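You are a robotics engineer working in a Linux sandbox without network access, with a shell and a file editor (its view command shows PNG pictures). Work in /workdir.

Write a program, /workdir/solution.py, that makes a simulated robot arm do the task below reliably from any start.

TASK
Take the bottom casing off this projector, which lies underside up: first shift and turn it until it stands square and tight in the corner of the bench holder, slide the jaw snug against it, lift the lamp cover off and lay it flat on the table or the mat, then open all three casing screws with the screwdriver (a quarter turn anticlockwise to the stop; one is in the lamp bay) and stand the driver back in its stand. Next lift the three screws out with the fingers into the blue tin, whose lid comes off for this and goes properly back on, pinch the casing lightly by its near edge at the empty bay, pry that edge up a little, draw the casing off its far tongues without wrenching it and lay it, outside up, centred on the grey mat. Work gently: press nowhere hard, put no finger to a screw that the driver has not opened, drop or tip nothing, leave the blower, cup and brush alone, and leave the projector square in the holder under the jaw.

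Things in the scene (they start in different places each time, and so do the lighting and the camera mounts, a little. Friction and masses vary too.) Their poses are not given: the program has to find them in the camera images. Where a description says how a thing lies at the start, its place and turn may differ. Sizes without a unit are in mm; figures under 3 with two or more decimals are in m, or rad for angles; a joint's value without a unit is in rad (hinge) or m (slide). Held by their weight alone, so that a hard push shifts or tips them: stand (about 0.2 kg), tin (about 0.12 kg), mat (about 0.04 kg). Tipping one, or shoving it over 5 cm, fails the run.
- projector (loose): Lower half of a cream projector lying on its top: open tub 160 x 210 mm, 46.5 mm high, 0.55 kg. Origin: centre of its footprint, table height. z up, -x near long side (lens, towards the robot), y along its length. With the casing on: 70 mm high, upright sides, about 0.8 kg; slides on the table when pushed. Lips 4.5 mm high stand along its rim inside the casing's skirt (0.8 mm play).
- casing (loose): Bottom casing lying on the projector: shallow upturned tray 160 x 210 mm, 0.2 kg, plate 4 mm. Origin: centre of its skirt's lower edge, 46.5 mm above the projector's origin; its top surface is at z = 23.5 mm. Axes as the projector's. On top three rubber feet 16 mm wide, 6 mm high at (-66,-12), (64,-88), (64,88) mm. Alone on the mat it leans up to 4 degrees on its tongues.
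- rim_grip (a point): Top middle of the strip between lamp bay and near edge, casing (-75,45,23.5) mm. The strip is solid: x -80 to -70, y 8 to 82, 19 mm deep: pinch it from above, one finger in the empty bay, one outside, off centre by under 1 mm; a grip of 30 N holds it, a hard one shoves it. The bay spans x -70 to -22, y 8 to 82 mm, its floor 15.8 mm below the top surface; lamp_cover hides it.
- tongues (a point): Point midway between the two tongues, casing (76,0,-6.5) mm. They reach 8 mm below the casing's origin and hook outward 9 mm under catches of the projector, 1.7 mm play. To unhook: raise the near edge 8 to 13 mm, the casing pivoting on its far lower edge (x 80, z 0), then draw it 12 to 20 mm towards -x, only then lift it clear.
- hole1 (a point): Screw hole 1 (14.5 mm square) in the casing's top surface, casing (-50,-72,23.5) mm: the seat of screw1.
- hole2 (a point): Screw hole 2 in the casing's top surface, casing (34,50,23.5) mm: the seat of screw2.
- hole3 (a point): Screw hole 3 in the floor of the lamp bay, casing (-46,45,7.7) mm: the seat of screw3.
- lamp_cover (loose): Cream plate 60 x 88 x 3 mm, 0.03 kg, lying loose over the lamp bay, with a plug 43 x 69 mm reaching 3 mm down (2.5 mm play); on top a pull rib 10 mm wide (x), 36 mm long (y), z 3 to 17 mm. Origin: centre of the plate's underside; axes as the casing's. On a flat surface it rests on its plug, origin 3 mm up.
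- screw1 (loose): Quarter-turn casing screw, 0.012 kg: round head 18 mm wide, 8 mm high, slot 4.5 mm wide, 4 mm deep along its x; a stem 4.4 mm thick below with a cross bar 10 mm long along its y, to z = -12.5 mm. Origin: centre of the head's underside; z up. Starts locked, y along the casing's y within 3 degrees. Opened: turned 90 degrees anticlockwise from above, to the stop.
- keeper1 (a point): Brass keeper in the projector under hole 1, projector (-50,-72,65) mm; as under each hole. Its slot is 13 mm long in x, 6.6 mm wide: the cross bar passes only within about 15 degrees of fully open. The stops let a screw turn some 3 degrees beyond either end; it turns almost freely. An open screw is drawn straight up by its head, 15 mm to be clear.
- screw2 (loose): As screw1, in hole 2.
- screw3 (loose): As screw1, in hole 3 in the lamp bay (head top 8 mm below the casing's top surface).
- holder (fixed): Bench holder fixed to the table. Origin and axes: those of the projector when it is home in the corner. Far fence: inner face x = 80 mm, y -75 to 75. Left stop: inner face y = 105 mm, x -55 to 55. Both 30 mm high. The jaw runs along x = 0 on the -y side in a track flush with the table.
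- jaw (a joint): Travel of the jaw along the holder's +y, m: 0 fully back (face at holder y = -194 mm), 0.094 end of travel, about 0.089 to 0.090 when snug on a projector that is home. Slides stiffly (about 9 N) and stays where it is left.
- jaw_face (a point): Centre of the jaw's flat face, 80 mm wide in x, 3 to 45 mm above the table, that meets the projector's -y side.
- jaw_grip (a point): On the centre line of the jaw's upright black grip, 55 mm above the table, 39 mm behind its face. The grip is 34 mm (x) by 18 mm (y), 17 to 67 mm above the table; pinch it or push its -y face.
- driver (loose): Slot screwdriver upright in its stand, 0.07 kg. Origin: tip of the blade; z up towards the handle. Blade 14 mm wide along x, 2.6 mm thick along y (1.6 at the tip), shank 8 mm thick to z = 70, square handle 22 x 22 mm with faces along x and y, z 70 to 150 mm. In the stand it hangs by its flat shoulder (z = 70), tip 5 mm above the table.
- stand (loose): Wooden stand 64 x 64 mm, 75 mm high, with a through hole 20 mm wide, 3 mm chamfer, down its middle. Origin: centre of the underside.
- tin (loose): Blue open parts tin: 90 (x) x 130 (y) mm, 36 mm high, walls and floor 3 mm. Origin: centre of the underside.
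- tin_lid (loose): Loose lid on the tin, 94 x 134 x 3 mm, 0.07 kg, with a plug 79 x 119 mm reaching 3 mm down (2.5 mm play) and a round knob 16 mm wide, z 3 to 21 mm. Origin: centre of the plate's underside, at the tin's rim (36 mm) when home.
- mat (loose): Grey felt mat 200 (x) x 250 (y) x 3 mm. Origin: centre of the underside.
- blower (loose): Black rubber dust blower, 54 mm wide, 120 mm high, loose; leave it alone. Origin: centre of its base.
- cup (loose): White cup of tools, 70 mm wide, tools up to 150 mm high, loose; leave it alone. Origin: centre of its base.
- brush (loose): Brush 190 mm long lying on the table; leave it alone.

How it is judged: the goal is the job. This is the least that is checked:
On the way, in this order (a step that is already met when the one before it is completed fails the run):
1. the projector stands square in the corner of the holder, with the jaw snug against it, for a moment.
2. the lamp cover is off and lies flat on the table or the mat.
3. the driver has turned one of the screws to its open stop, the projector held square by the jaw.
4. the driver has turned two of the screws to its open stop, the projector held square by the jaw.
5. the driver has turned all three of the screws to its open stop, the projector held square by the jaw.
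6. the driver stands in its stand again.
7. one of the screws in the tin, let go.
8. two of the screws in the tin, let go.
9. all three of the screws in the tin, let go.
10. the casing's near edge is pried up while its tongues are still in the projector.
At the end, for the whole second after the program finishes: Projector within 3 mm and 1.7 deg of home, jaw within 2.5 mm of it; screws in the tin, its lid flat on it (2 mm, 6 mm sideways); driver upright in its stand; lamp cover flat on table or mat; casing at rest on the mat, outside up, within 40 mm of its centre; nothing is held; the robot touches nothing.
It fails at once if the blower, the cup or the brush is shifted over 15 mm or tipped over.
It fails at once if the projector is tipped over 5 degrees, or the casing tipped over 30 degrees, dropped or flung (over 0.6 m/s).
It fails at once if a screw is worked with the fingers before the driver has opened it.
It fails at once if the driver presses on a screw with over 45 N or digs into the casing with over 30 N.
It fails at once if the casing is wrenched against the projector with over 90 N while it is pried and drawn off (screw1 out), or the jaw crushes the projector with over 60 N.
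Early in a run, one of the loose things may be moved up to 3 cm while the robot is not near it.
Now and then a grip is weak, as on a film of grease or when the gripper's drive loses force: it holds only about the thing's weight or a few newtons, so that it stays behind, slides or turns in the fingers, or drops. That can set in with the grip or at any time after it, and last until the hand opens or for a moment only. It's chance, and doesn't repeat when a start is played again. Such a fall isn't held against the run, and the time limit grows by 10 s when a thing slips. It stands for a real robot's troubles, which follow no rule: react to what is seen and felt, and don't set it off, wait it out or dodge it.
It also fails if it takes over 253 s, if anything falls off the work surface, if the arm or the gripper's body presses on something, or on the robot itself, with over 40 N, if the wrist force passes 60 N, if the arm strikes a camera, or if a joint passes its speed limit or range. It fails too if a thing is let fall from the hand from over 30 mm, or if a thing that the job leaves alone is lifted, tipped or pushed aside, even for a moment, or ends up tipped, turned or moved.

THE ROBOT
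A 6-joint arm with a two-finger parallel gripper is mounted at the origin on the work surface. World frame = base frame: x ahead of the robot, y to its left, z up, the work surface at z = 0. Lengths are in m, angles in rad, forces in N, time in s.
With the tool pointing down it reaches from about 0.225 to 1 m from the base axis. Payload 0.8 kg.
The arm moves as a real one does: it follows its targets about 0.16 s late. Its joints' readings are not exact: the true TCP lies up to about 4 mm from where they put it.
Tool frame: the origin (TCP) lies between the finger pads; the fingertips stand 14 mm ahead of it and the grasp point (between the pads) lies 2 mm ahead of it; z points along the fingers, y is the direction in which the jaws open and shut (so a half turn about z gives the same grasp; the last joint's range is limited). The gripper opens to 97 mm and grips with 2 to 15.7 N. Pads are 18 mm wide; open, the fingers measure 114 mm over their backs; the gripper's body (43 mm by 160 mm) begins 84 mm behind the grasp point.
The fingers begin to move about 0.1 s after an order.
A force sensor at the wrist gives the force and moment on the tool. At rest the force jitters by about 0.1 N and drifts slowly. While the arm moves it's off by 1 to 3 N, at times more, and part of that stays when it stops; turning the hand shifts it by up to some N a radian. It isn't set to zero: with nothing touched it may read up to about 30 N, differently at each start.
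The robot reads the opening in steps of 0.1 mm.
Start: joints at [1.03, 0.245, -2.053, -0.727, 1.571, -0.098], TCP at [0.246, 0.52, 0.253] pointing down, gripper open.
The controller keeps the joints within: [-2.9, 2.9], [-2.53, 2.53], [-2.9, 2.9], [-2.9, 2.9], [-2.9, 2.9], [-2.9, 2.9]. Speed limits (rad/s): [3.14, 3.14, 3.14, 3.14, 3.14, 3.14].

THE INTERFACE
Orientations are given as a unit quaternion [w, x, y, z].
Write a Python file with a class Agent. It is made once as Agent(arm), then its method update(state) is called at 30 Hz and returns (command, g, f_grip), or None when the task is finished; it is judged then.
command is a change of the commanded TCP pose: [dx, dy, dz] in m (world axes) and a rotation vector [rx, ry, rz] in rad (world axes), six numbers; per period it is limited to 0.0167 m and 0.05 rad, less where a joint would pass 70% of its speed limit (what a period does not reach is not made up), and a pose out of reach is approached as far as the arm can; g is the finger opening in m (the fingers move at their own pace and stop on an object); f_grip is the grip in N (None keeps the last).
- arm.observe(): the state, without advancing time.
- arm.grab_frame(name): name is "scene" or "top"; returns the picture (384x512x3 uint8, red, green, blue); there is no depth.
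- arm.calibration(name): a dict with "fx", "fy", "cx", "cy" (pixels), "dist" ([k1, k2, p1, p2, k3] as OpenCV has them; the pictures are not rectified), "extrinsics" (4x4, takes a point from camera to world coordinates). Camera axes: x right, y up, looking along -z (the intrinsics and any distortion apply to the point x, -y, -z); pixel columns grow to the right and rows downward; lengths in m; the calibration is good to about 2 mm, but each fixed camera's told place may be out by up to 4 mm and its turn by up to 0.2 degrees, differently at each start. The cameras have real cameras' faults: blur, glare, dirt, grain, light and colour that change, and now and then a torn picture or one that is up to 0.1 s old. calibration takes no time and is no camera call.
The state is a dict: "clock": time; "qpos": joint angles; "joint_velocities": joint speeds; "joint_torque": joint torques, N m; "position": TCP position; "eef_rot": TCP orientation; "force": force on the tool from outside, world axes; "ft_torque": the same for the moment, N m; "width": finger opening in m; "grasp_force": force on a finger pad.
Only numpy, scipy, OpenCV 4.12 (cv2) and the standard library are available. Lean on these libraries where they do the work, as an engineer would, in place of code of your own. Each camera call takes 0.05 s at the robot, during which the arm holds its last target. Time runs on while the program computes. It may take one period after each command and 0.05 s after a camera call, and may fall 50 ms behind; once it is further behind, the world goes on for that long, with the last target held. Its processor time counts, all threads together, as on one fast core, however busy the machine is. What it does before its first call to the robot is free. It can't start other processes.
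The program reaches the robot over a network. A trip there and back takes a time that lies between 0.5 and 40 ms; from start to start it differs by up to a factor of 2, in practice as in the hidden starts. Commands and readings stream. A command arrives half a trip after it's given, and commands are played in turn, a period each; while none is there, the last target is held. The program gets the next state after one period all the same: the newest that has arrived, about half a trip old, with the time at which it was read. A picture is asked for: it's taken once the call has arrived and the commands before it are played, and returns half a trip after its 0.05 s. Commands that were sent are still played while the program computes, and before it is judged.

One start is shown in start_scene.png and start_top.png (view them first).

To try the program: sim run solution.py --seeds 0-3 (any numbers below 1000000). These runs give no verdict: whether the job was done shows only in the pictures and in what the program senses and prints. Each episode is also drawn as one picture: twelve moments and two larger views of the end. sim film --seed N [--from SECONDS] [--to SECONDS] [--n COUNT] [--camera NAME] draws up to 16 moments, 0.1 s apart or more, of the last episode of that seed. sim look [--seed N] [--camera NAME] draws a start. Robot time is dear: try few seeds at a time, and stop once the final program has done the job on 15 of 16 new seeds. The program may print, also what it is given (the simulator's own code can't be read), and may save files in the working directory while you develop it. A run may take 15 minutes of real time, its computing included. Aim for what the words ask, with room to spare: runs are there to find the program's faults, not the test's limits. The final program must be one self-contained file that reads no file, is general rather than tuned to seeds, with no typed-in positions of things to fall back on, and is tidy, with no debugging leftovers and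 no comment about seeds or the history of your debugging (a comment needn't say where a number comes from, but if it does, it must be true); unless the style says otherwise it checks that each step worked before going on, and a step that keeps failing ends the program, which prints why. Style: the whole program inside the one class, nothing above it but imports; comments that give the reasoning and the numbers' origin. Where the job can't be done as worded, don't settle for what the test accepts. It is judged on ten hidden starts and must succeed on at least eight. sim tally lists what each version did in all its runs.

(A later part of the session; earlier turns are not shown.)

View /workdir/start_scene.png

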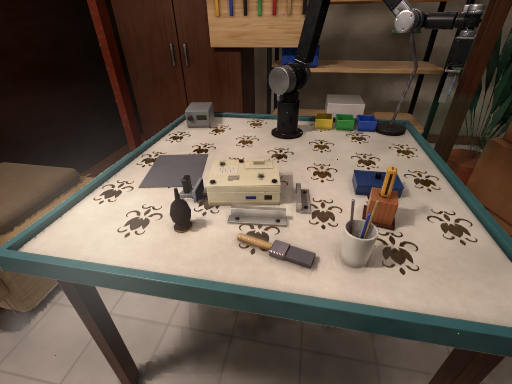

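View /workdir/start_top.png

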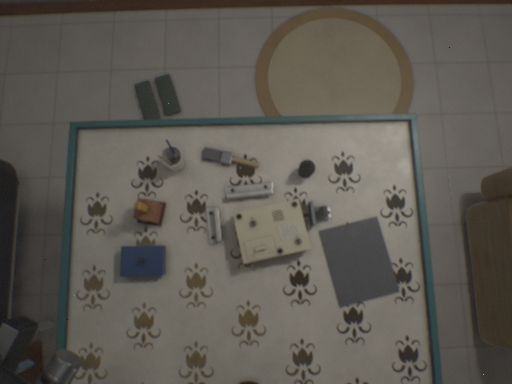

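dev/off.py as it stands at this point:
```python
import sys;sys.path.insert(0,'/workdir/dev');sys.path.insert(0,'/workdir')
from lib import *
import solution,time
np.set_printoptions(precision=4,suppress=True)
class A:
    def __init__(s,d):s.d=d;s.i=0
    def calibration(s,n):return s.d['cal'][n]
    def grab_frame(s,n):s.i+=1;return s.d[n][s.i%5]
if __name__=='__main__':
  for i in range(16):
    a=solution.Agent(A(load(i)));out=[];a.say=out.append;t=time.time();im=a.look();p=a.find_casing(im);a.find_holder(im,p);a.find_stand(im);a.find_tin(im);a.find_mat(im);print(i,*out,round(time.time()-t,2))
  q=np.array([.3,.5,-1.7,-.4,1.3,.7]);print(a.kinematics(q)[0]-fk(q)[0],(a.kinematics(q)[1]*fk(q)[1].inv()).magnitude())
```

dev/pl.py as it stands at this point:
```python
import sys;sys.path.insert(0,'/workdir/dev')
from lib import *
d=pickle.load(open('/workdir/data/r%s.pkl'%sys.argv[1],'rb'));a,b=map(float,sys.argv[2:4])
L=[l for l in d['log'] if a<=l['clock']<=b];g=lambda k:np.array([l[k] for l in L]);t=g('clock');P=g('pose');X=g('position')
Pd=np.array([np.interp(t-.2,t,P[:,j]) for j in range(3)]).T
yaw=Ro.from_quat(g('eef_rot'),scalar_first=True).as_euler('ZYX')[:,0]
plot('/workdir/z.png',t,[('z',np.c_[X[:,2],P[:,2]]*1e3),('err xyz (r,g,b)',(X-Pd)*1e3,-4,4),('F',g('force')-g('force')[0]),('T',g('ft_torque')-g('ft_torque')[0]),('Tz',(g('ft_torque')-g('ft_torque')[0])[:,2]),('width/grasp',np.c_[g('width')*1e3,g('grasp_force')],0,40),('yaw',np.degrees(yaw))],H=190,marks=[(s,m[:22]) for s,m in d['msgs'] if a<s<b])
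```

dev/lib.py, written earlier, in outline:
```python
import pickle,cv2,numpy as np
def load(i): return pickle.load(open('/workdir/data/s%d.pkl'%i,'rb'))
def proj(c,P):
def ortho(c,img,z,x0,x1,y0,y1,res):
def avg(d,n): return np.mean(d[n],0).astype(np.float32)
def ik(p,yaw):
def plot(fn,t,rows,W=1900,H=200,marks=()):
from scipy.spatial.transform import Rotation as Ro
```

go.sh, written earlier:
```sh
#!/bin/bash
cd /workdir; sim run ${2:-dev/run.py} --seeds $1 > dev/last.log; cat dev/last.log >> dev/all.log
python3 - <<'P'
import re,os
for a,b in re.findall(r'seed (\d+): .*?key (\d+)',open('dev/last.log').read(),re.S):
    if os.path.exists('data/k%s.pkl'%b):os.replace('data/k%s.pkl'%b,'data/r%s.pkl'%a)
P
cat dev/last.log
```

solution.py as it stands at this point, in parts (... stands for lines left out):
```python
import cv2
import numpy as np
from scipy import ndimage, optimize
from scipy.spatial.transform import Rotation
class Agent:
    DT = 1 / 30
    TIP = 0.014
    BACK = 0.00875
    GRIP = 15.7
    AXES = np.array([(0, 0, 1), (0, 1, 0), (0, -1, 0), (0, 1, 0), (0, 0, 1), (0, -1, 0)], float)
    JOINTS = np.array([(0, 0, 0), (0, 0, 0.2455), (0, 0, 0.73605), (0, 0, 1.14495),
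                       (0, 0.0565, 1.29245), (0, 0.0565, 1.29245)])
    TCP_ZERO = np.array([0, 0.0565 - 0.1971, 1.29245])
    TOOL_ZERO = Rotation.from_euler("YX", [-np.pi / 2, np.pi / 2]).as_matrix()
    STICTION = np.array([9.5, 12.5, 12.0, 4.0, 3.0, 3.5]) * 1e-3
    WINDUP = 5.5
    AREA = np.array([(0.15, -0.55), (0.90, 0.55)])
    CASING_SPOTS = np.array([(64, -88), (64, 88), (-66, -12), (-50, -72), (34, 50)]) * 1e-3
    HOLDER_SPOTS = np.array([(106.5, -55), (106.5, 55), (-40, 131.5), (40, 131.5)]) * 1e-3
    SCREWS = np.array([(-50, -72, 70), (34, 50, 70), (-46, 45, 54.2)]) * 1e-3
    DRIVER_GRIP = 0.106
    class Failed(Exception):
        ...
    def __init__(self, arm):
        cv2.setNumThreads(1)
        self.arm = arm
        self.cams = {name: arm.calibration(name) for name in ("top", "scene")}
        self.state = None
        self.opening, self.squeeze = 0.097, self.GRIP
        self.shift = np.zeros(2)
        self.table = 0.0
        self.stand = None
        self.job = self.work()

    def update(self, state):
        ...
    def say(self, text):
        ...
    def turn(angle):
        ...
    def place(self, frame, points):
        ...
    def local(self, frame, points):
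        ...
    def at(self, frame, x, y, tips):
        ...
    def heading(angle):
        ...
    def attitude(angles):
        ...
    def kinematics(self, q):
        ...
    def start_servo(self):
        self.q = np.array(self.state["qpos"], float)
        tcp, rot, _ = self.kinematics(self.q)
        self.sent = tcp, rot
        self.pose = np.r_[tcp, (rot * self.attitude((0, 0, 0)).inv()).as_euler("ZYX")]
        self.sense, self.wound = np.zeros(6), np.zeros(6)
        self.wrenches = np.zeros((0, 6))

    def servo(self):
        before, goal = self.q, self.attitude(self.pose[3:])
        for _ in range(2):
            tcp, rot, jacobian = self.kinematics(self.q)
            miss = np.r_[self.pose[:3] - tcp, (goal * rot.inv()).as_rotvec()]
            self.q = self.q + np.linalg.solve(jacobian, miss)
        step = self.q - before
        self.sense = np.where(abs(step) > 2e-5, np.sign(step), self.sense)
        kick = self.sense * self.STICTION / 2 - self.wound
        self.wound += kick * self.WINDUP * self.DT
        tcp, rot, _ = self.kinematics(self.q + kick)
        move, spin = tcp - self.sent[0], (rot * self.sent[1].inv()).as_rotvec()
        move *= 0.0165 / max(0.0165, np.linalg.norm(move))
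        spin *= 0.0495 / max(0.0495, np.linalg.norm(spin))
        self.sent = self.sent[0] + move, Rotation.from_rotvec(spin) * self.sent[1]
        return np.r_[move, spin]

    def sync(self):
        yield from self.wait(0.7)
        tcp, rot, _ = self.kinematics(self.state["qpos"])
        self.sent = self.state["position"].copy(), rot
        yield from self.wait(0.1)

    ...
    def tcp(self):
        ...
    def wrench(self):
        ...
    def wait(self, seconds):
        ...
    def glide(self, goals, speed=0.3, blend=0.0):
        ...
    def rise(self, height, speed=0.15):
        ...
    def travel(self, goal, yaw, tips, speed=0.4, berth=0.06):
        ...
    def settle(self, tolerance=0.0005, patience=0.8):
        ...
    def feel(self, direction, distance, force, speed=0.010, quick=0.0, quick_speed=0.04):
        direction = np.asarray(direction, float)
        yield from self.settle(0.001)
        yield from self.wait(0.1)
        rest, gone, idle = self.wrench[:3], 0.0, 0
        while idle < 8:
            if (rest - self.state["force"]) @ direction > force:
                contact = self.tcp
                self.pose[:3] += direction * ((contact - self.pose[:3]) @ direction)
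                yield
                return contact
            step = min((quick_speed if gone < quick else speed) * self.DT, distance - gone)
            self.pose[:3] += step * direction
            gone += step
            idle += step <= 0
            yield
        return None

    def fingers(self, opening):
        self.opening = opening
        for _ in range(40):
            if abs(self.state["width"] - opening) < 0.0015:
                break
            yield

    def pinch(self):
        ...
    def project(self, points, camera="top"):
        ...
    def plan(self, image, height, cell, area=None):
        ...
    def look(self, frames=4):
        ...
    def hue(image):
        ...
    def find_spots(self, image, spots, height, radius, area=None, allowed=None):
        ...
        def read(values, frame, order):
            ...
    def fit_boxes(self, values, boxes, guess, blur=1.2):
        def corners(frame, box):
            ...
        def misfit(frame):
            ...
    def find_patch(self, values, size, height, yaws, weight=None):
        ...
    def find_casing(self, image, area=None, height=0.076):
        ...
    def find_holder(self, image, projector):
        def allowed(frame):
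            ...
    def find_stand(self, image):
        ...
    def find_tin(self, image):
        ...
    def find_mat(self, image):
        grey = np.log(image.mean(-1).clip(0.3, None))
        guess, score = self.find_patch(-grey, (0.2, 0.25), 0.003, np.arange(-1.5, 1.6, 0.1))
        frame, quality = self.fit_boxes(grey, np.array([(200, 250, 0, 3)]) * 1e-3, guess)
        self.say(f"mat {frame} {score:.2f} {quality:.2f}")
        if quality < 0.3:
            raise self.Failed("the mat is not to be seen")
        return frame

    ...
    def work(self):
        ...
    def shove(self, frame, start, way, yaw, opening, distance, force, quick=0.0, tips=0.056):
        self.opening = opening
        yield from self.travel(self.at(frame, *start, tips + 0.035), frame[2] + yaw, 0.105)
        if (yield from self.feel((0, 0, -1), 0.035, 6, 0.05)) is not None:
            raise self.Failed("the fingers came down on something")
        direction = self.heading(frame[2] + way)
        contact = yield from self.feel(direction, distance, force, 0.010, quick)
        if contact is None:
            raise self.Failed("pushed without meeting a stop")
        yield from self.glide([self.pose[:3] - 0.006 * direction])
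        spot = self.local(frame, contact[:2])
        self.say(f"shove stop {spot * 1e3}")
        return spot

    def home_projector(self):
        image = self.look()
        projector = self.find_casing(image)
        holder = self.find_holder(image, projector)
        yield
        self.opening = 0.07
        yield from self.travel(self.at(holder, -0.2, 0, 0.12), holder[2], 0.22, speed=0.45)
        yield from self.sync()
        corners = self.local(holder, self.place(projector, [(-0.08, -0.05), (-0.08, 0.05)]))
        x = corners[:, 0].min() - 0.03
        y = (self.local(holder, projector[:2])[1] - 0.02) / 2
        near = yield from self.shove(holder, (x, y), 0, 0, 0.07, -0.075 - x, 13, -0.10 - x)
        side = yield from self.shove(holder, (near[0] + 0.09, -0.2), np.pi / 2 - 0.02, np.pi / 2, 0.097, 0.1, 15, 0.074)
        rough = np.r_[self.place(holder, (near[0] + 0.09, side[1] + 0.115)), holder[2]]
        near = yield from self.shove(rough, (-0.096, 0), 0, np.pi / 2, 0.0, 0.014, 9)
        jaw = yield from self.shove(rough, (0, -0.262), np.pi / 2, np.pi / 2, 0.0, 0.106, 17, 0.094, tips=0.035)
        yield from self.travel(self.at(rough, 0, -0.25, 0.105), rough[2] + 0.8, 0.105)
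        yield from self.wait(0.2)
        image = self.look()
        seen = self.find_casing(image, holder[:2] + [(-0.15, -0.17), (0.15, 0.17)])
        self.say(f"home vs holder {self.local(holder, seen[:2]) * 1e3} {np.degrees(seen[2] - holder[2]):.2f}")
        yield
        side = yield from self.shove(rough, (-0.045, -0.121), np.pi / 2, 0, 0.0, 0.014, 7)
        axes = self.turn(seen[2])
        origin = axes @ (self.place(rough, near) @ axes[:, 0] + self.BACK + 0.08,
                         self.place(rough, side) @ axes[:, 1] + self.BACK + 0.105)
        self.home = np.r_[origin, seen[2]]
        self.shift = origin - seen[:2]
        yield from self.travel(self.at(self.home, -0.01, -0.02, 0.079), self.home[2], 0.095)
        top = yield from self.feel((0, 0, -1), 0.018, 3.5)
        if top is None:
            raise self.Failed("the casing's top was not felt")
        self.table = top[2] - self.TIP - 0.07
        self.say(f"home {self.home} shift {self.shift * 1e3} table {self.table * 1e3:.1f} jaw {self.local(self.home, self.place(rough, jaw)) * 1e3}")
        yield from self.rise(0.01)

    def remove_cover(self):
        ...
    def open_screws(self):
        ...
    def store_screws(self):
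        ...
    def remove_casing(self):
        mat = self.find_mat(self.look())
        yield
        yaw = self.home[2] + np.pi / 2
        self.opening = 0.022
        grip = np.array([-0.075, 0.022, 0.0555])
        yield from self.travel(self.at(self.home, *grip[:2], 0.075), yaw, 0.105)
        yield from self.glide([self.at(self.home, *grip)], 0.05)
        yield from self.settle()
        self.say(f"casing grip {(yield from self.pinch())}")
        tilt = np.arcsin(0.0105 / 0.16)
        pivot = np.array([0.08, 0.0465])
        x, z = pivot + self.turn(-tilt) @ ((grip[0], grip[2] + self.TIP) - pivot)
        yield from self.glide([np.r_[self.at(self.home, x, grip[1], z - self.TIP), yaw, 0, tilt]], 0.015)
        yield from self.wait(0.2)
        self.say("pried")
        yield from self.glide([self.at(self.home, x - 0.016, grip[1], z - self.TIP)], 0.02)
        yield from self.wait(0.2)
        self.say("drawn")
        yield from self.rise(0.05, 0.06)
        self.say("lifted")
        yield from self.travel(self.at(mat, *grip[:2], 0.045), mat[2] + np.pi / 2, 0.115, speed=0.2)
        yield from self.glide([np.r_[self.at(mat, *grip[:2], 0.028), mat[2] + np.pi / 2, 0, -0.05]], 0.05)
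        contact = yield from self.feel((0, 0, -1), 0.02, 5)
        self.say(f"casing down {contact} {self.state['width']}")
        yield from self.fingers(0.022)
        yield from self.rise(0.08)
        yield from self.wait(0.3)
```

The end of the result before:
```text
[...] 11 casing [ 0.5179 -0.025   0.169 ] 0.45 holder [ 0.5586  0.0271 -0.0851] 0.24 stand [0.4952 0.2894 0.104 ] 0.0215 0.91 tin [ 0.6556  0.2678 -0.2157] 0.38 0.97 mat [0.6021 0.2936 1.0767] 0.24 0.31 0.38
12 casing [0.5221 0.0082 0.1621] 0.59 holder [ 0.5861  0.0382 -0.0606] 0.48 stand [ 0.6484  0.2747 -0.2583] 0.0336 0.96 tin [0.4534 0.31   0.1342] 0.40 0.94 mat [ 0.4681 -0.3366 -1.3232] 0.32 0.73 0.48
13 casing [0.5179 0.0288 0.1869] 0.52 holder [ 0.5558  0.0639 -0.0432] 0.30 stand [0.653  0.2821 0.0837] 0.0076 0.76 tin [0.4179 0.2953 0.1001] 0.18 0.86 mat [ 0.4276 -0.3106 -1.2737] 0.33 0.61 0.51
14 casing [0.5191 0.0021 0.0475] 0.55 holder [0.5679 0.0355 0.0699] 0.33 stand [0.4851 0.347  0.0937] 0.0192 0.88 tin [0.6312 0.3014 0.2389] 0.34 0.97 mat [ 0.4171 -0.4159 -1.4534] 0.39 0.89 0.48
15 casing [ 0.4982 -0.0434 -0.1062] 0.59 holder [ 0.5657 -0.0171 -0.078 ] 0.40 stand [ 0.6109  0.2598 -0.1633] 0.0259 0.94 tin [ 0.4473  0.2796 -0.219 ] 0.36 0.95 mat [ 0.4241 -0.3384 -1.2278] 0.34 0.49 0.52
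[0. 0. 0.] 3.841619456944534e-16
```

```bash
cd /workdir; python3 - <<'E'
s=open('solution.py').read()
s=s.replace("""        grey = np.log(image.mean(-1).clip(0.3, None))
        guess, score = self.find_patch(-grey, (0.2, 0.25)""","""        grey = np.log(cv2.morphologyEx(image.max(-1), cv2.MORPH_CLOSE, np.ones((9, 9))).clip(0.3, None))
        guess, score = self.find_patch(-grey - abs(self.hue(image)).sum(-1), (0.2, 0.25)""")
s=s.replace("""        yield from self.travel(self.at(mat, *grip[:2], 0.045), mat[2]""","""        yield from self.travel(self.at(self.home, -0.17, 0, 0.115), yaw, 0.115, speed=0.2)
        yield from self.travel(self.at(mat, *grip[:2], 0.045), mat[2]""")
open('solution.py','w').write(s)
E
OMP_NUM_THREADS=1 python3 dev/off.py | sed 's/.*mat/mat/'; time dev/go.sh 1
```

```text
mat [ 0.4779 -0.3891 -1.2957] 0.27 0.79 0.54
mat [ 0.4286 -0.3566 -1.2455] 0.40 0.95 0.51
mat [ 0.4781 -0.325  -1.2764] 0.38 0.81 0.46
seed 1: ran (29.93 s, 0.2 s of it while the program computed)
  peaks (forces smoothed over 0.04 s; joint_speed as a share of its limit): {'wrist_N': 20.99, 'joint_speed': 0.51}
  printed:
    key 05675
       0.0 s  casing [ 0.5825 -0.0382  0.1079] 0.59
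       0.0 s  holder [ 0.6349 -0.0054  0.0788] 0.34
      10.1 s  shove stop [-84.1788 -23.8972]
      17.1 s  shove stop [   7.1647 -121.8095]
      21.2 s  shove stop [-89.7723   0.0996]
      28.6 s  giving up: pushed without meeting a stop
seed 1 drawn, picture: /workdir/pics/film_19_1.png
1 run
Traceback (most recent call last):
  File "/workdir/dev/off.py", line 11, in <module>
    a=solution.Agent(A(load(i)));out=[];a.say=out.append;t=time.time();im=a.look();p=a.find_casing(im);a.find_holder(im,p);a.find_stand(im);a.find_tin(im);a.find_mat(im);print(i,*out,round(time.time()-t,2))
                                                                                                                                                           ~~~~~~~~~~^^^^
  File "/workdir/solution.py", line 361, in find_mat
    raise self.Failed("the mat is not to be seen")
solution.Agent.Failed: the mat is not to be seen

real	0m53.969s
user	0m0.070s
sys	0m0.028s
```

```bash
cd /workdir; python3 dev/pl.py 1 0 30
```

View /workdir/z.png

View /workdir/pics/film_19_1.png

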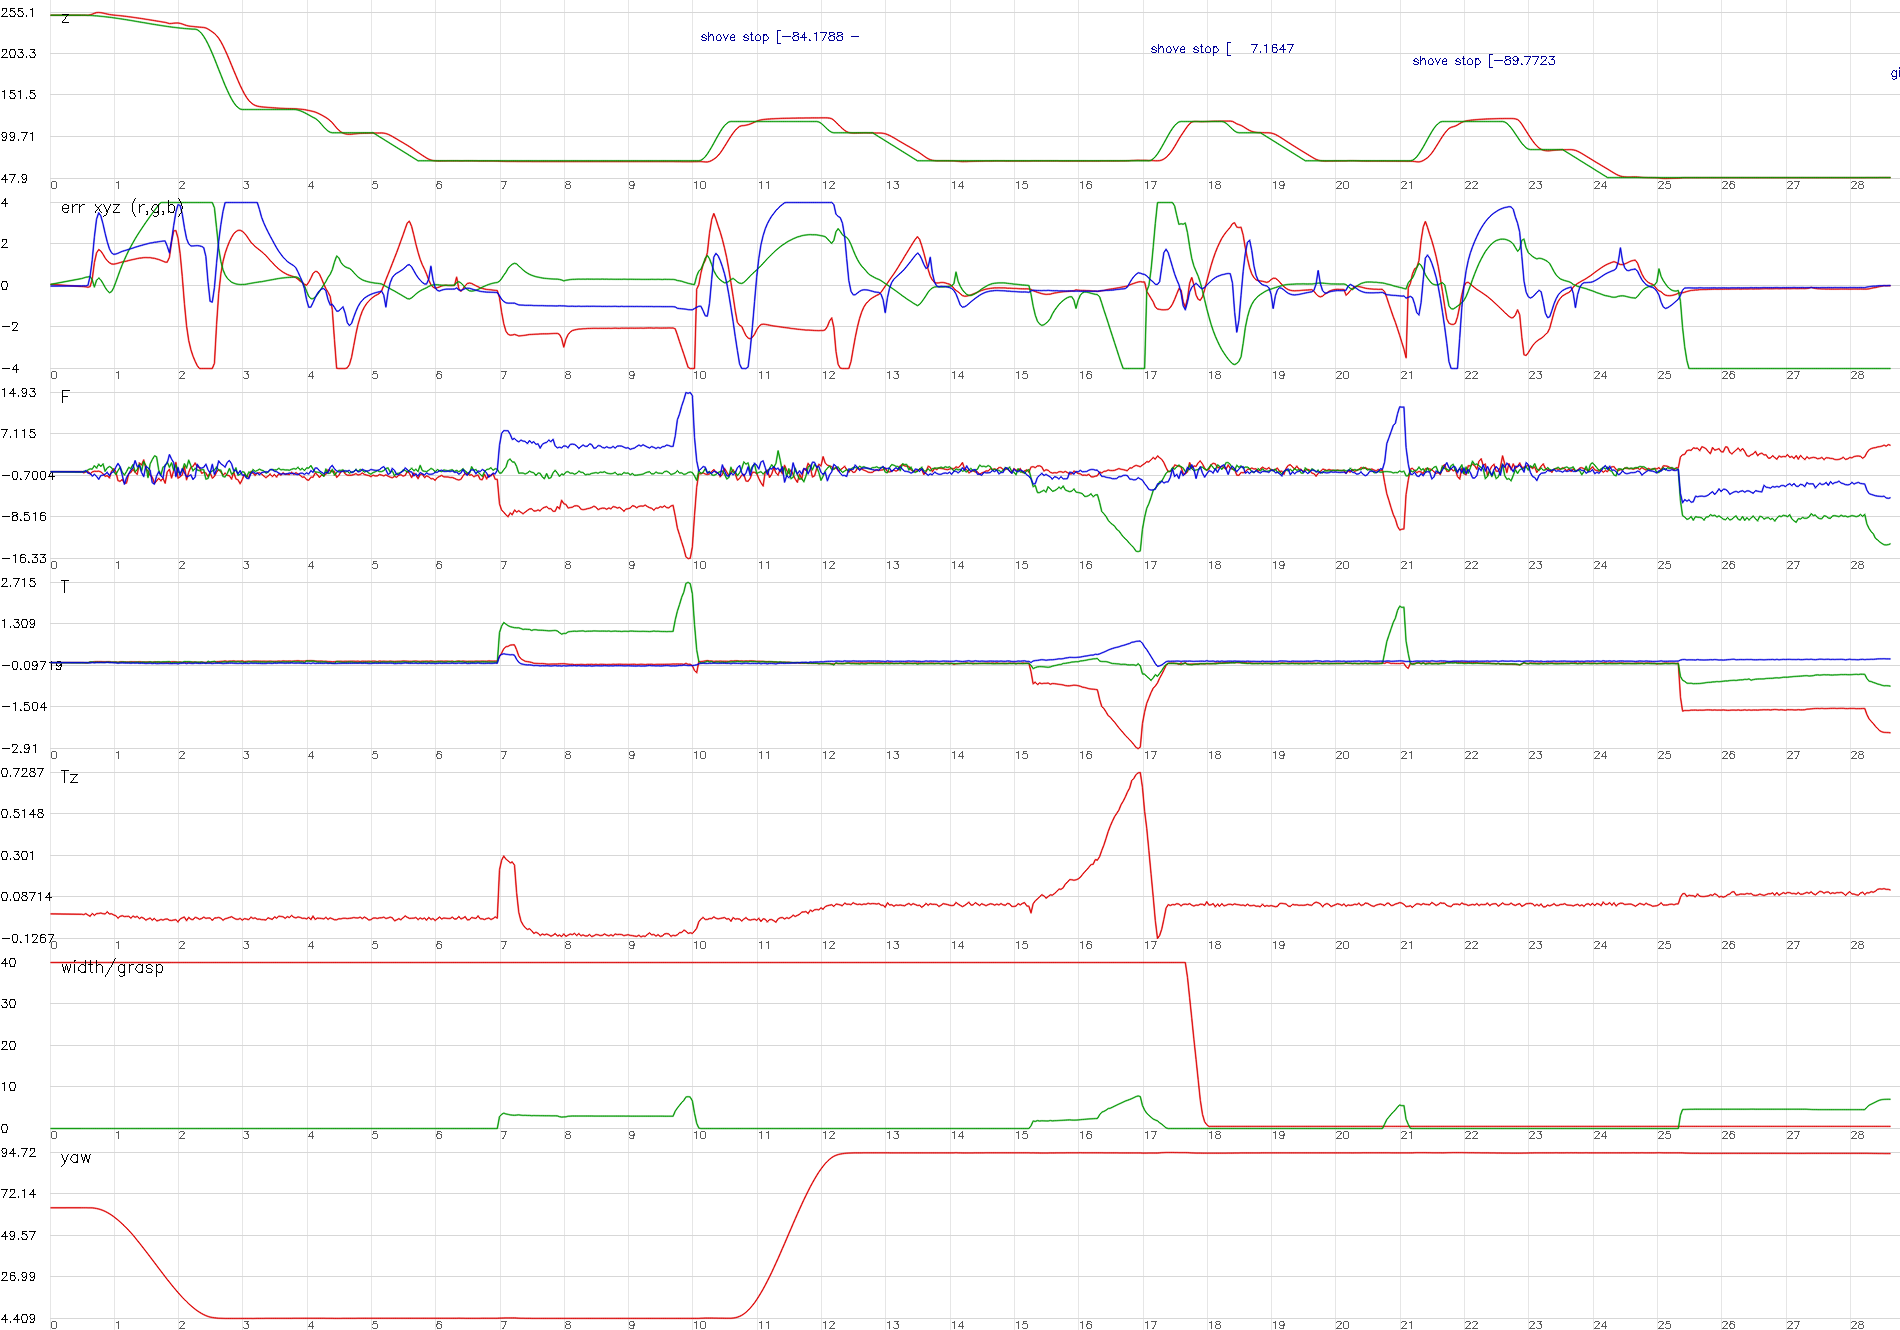

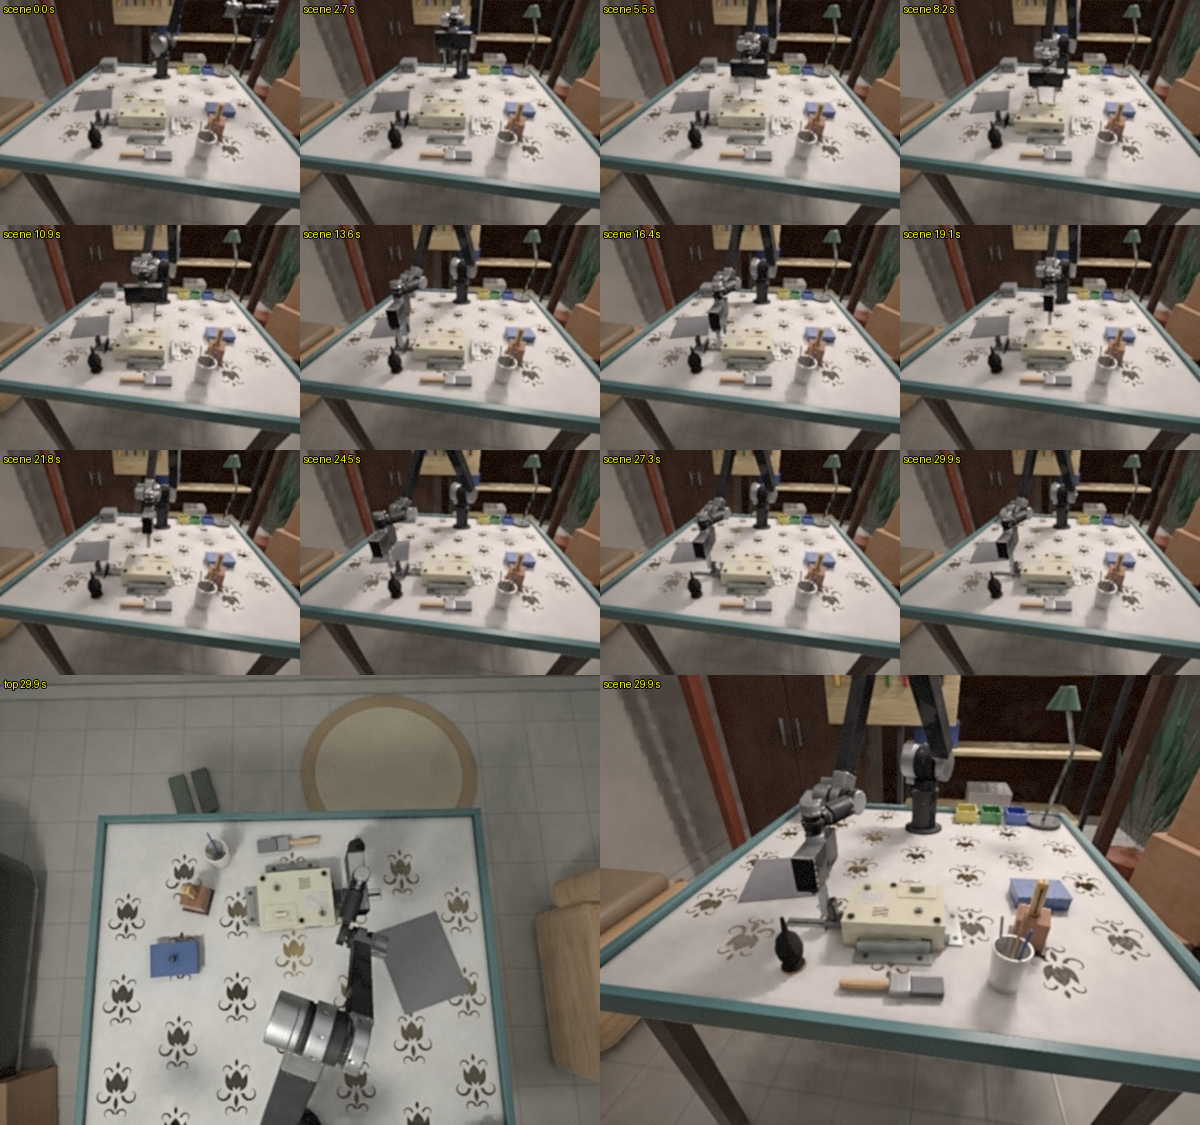

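```bash
cd /workdir; cat > dev/pj.py <<'E'
import sys;sys.path.insert(0,'/workdir/dev')
from lib import *
d=pickle.load(open('/workdir/data/r%s.pkl'%sys.argv[1],'rb'));a,b=map(float,sys.argv[2:4])
L=[l for l in d['log'] if a<=l['clock']<=b];g=lambda k:np.array([l[k] for l in L]);t=g('clock');P=g('pose');Q=g('qpos');T=g('joint_torque')
C=np.array([ik(p,p[3]) for p in P])
from scipy.signal import lfilter
al=1-np.exp(-1/30/.115)
Cd=np.array([np.interp(t-.125,t,lfilter([al],[1,al-1],C[:,j]-C[0,j])+C[0,j]) for j in range(6)]).T
V=np.gradient(C,t,axis=0)
plot('/workdir/z.png',t,[('j%d q-des mrad / vel*50 / torque'%j,np.c_[(Q-Cd)[:,j]*1e3,V[:,j]*50,(T[:,j]-np.median(T[:,j]))*[1,.5,1,5,10][j]],-12,12) for j in range(5)],H=280)
E
python3 dev/pj.py 1 2 15
```

View /workdir/z.png

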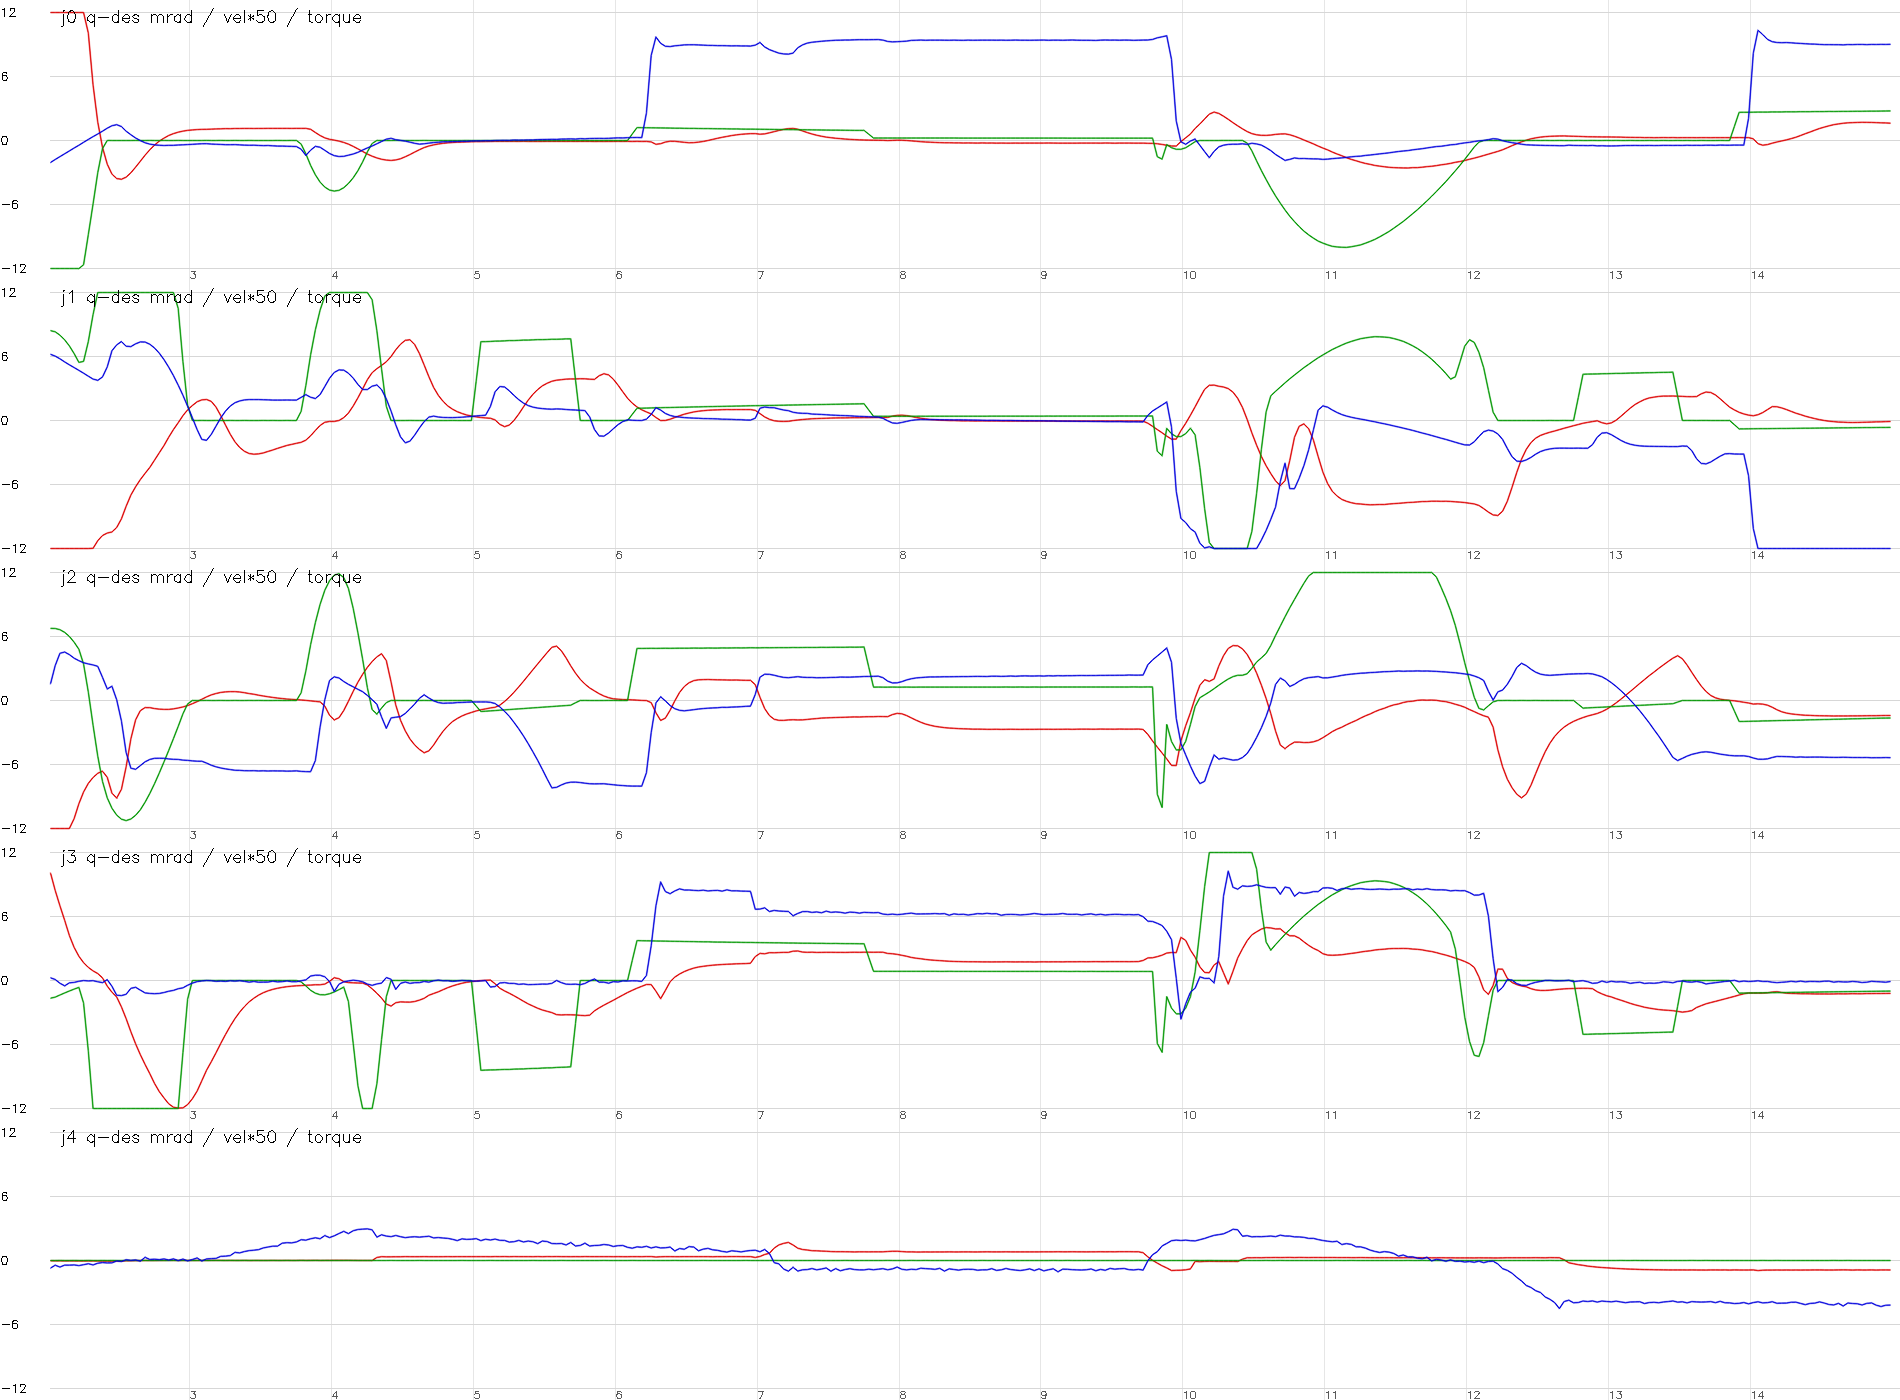

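```bash
cd /workdir; python3 - <<'E'
s=open('solution.py').read()
s=s.replace("""        step = self.q - before
        self.sense = np.where(abs(step) > 2e-5, np.sign(step), self.sense)
""","""        step = 0.25 * (self.q - self.trailing)
        self.trailing = self.trailing + step
        self.resting = np.where(abs(self.q - before) < 5e-6, self.resting + 1, 0)
        self.sense = np.where((abs(step) > 5e-6) & (self.resting < 8), np.sign(step), self.sense)
        crept, self.read = self.state["qpos"] - self.read, np.array(self.state["qpos"])
        late = (self.resting >= 8) & (abs(crept) > 6e-5) & (crept * (self.q - self.read) > 0) & (crept * self.sense <= 0)
        self.sense[late] = np.sign(crept[late])
        self.wound[late] = (self.sense * self.STICTION / 2)[late]
""")
s=s.replace("""        self.sense, self.wound = np.zeros(6), np.zeros(6)
""","""        self.trailing, self.read = self.q.copy(), self.q.copy()
        self.sense, self.wound, self.resting = np.zeros((3, 6))
""")
a=s.index("        rest, gone, idle =");b=s.index("    def fingers")
s=s[:a]+"""        rest, start = self.wrench[:3], self.pose[:3].copy()
        while True:
            gone = (self.tcp - start) @ direction
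            pressed = (rest - self.state["force"]) @ direction > force
            if pressed or gone > distance or (self.pose[:3] - start) @ direction > gone + 0.025:
                contact = self.tcp
                self.pose[:3] += direction * ((contact - self.pose[:3]) @ direction)
                yield
                return contact if pressed else None
            early = gone + 0.2 * quick_speed < quick
            self.pose[:3] += (quick_speed if early else speed) * self.DT * direction
            yield

"""+s[b:]
s=s.replace("""        yield from self.travel(self.at(frame, *start, tips + 0.035), frame[2] + yaw, 0.105)
        if (yield from self.feel((0, 0, -1), 0.035, 6, 0.05)) is not None:
            raise self.Failed("the fingers came down on something")
""","""        yield from self.travel(self.at(frame, *start, tips), frame[2] + yaw, 0.105)
        if not self.synced:
            yield from self.sync()
""")
s=s.replace("""        yield from self.sync()
        corners""","""        corners""")
s=s.replace("""        yield from self.wait(0.7)
        tcp, rot, _ = self.kinematics(self.state["qpos"])
""","""        yield from self.wait(1.0)
        self.synced = True
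        tcp, rot, _ = self.kinematics(self.state["qpos"])
        self.say(f"sync {(tcp - self.sent[0]) * 1e3} {(rot * self.sent[1].inv()).as_rotvec() * 1e3}")
""")
s=s.replace("self.stand = None\n","self.stand = None\n        self.synced = False\n")
s=s.replace("0.097, 0.1, 15, 0.074","0.097, 0.1, 11, 0.076").replace("0.106, 17, 0.094","0.106, 15, 0.095")
s=s.replace("if quality < 0.3:","if quality < 0.1:")
open('solution.py','w').write(s)
E
OMP_NUM_THREADS=1 python3 dev/off.py | sed 's/.*mat/mat/'; time dev/go.sh 1
```

```text
mat [ 0.4779 -0.3891 -1.2957] 0.27 0.79 0.56
mat [ 0.4286 -0.3566 -1.2455] 0.40 0.95 0.49
mat [ 0.4781 -0.325  -1.2764] 0.38 0.81 0.59
mat [ 0.6226 -0.2681  1.5897] 0.17 0.21 0.47
mat [ 0.5109 -0.3683 -1.3615] 0.34 0.81 0.51
mat [ 0.4569 -0.3507 -1.226 ] 0.25 0.58 0.52
mat [ 0.4892 -0.3425 -1.1975] 0.30 0.71 0.52
mat [ 0.4179 -0.407  -1.2921] 0.29 0.91 0.45
mat [ 0.4465 -0.4178 -1.5164] 0.23 0.91 0.45
mat [ 0.4814 -0.3428 -1.2471] 0.20 0.62 0.43
mat [ 0.5098 -0.3282 -1.3989] 0.25 0.81 0.52
mat [ 0.4445 -0.3577 -1.2527] 0.17 0.68 0.47
mat [ 0.4682 -0.3359 -1.3281] 0.27 0.88 0.52
mat [ 0.4279 -0.3101 -1.2777] 0.22 0.75 0.57
mat [ 0.4175 -0.4154 -1.4557] 0.36 0.98 0.58
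mat [ 0.4243 -0.3377 -1.2281] 0.35 0.74 0.55
[0. 0. 0.] 3.841619456944534e-16
seed 1: ran (127.67 s, 0.21 s of it while the program computed)
  peaks (forces smoothed over 0.04 s; joint_speed as a share of its limit): {'wrist_N': 21.89, 'joint_speed': 0.64}
  printed:
    key 05675
       0.0 s  casing [ 0.5825 -0.0382  0.1079] 0.59
       0.0 s  holder [ 0.6349 -0.0054  0.0788] 0.34
       4.7 s  sync [0.2174 0.174  0.681 ] [-0.0193 -1.909  -0.6726]
       8.8 s  shove stop [-84.1178 -23.8038]
      14.3 s  shove stop [   7.4159 -122.027 ]
      17.9 s  shove stop [-89.46     0.2947]
      23.9 s  shove stop [  -0.1523 -163.4355]
      25.4 s  casing [ 0.6343 -0.0055  0.0696] 0.55
      25.4 s  home vs holder [-0.5653 -0.1153] -0.52
      28.4 s  shove stop [ -45.0498 -114.3254]
      31.1 s  home [ 0.6407 -0.0129  0.0696] shift [ 6.3322 -7.4115] table -0.4 jaw [   2.0471 -162.4486]
      34.5 s  cover grip 0.009828
      38.0 s  cover down [0.4585 0.0197 0.0216] 0.009828
      38.8 s  stand [ 0.6524  0.273  -0.2418] 0.0266 0.92
      38.8 s  tin [0.4787 0.3344 0.0701] 0.34 0.94
      43.5 s  driver grip 0.021924
      47.5 s  screw 1 tip 4.22 [0.0003 0.0003]
      51.3 s  stop at 114.7 0.021924
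      56.0 s  screw 2 tip 4.31 [0.0004 0.0003]
      59.8 s  stop at 114.7 0.021924
      64.5 s  screw 0 tip 4.36 [0.0002 0.0003]
      68.3 s  stop at 114.7 0.021924
      74.3 s  driver home [0.1813 0.3813 0.1988]
      78.3 s  lid grip 0.015372
      81.4 s  lid down [-0.1246 -0.0082 -0.0329]
      85.3 s  screw grip 0.016128
      89.5 s  screw let go 0.01449
      92.9 s  screw grip 0.016128
      97.0 s  screw let go 0.016128
     100.8 s  screw grip 0.016128
     104.7 s  screw let go 0.016128
     107.9 s  lid grip 0.015372
     110.7 s  lid on [0.3404 0.5026 0.1504]
     111.5 s  mat [ 0.459  -0.3733 -1.2488] 0.38 0.94
     115.3 s  casing grip 0.009828
     116.5 s  pried
     118.0 s  drawn
     119.2 s  lifted
     124.9 s  casing down [ 0.4561 -0.2947  0.0259] 0.009828
     126.3 s  done
seed 1 drawn, picture: /workdir/pics/film_20_1.png
1 run

real	3m46.899s
user	0m0.090s
sys	0m0.014s
```

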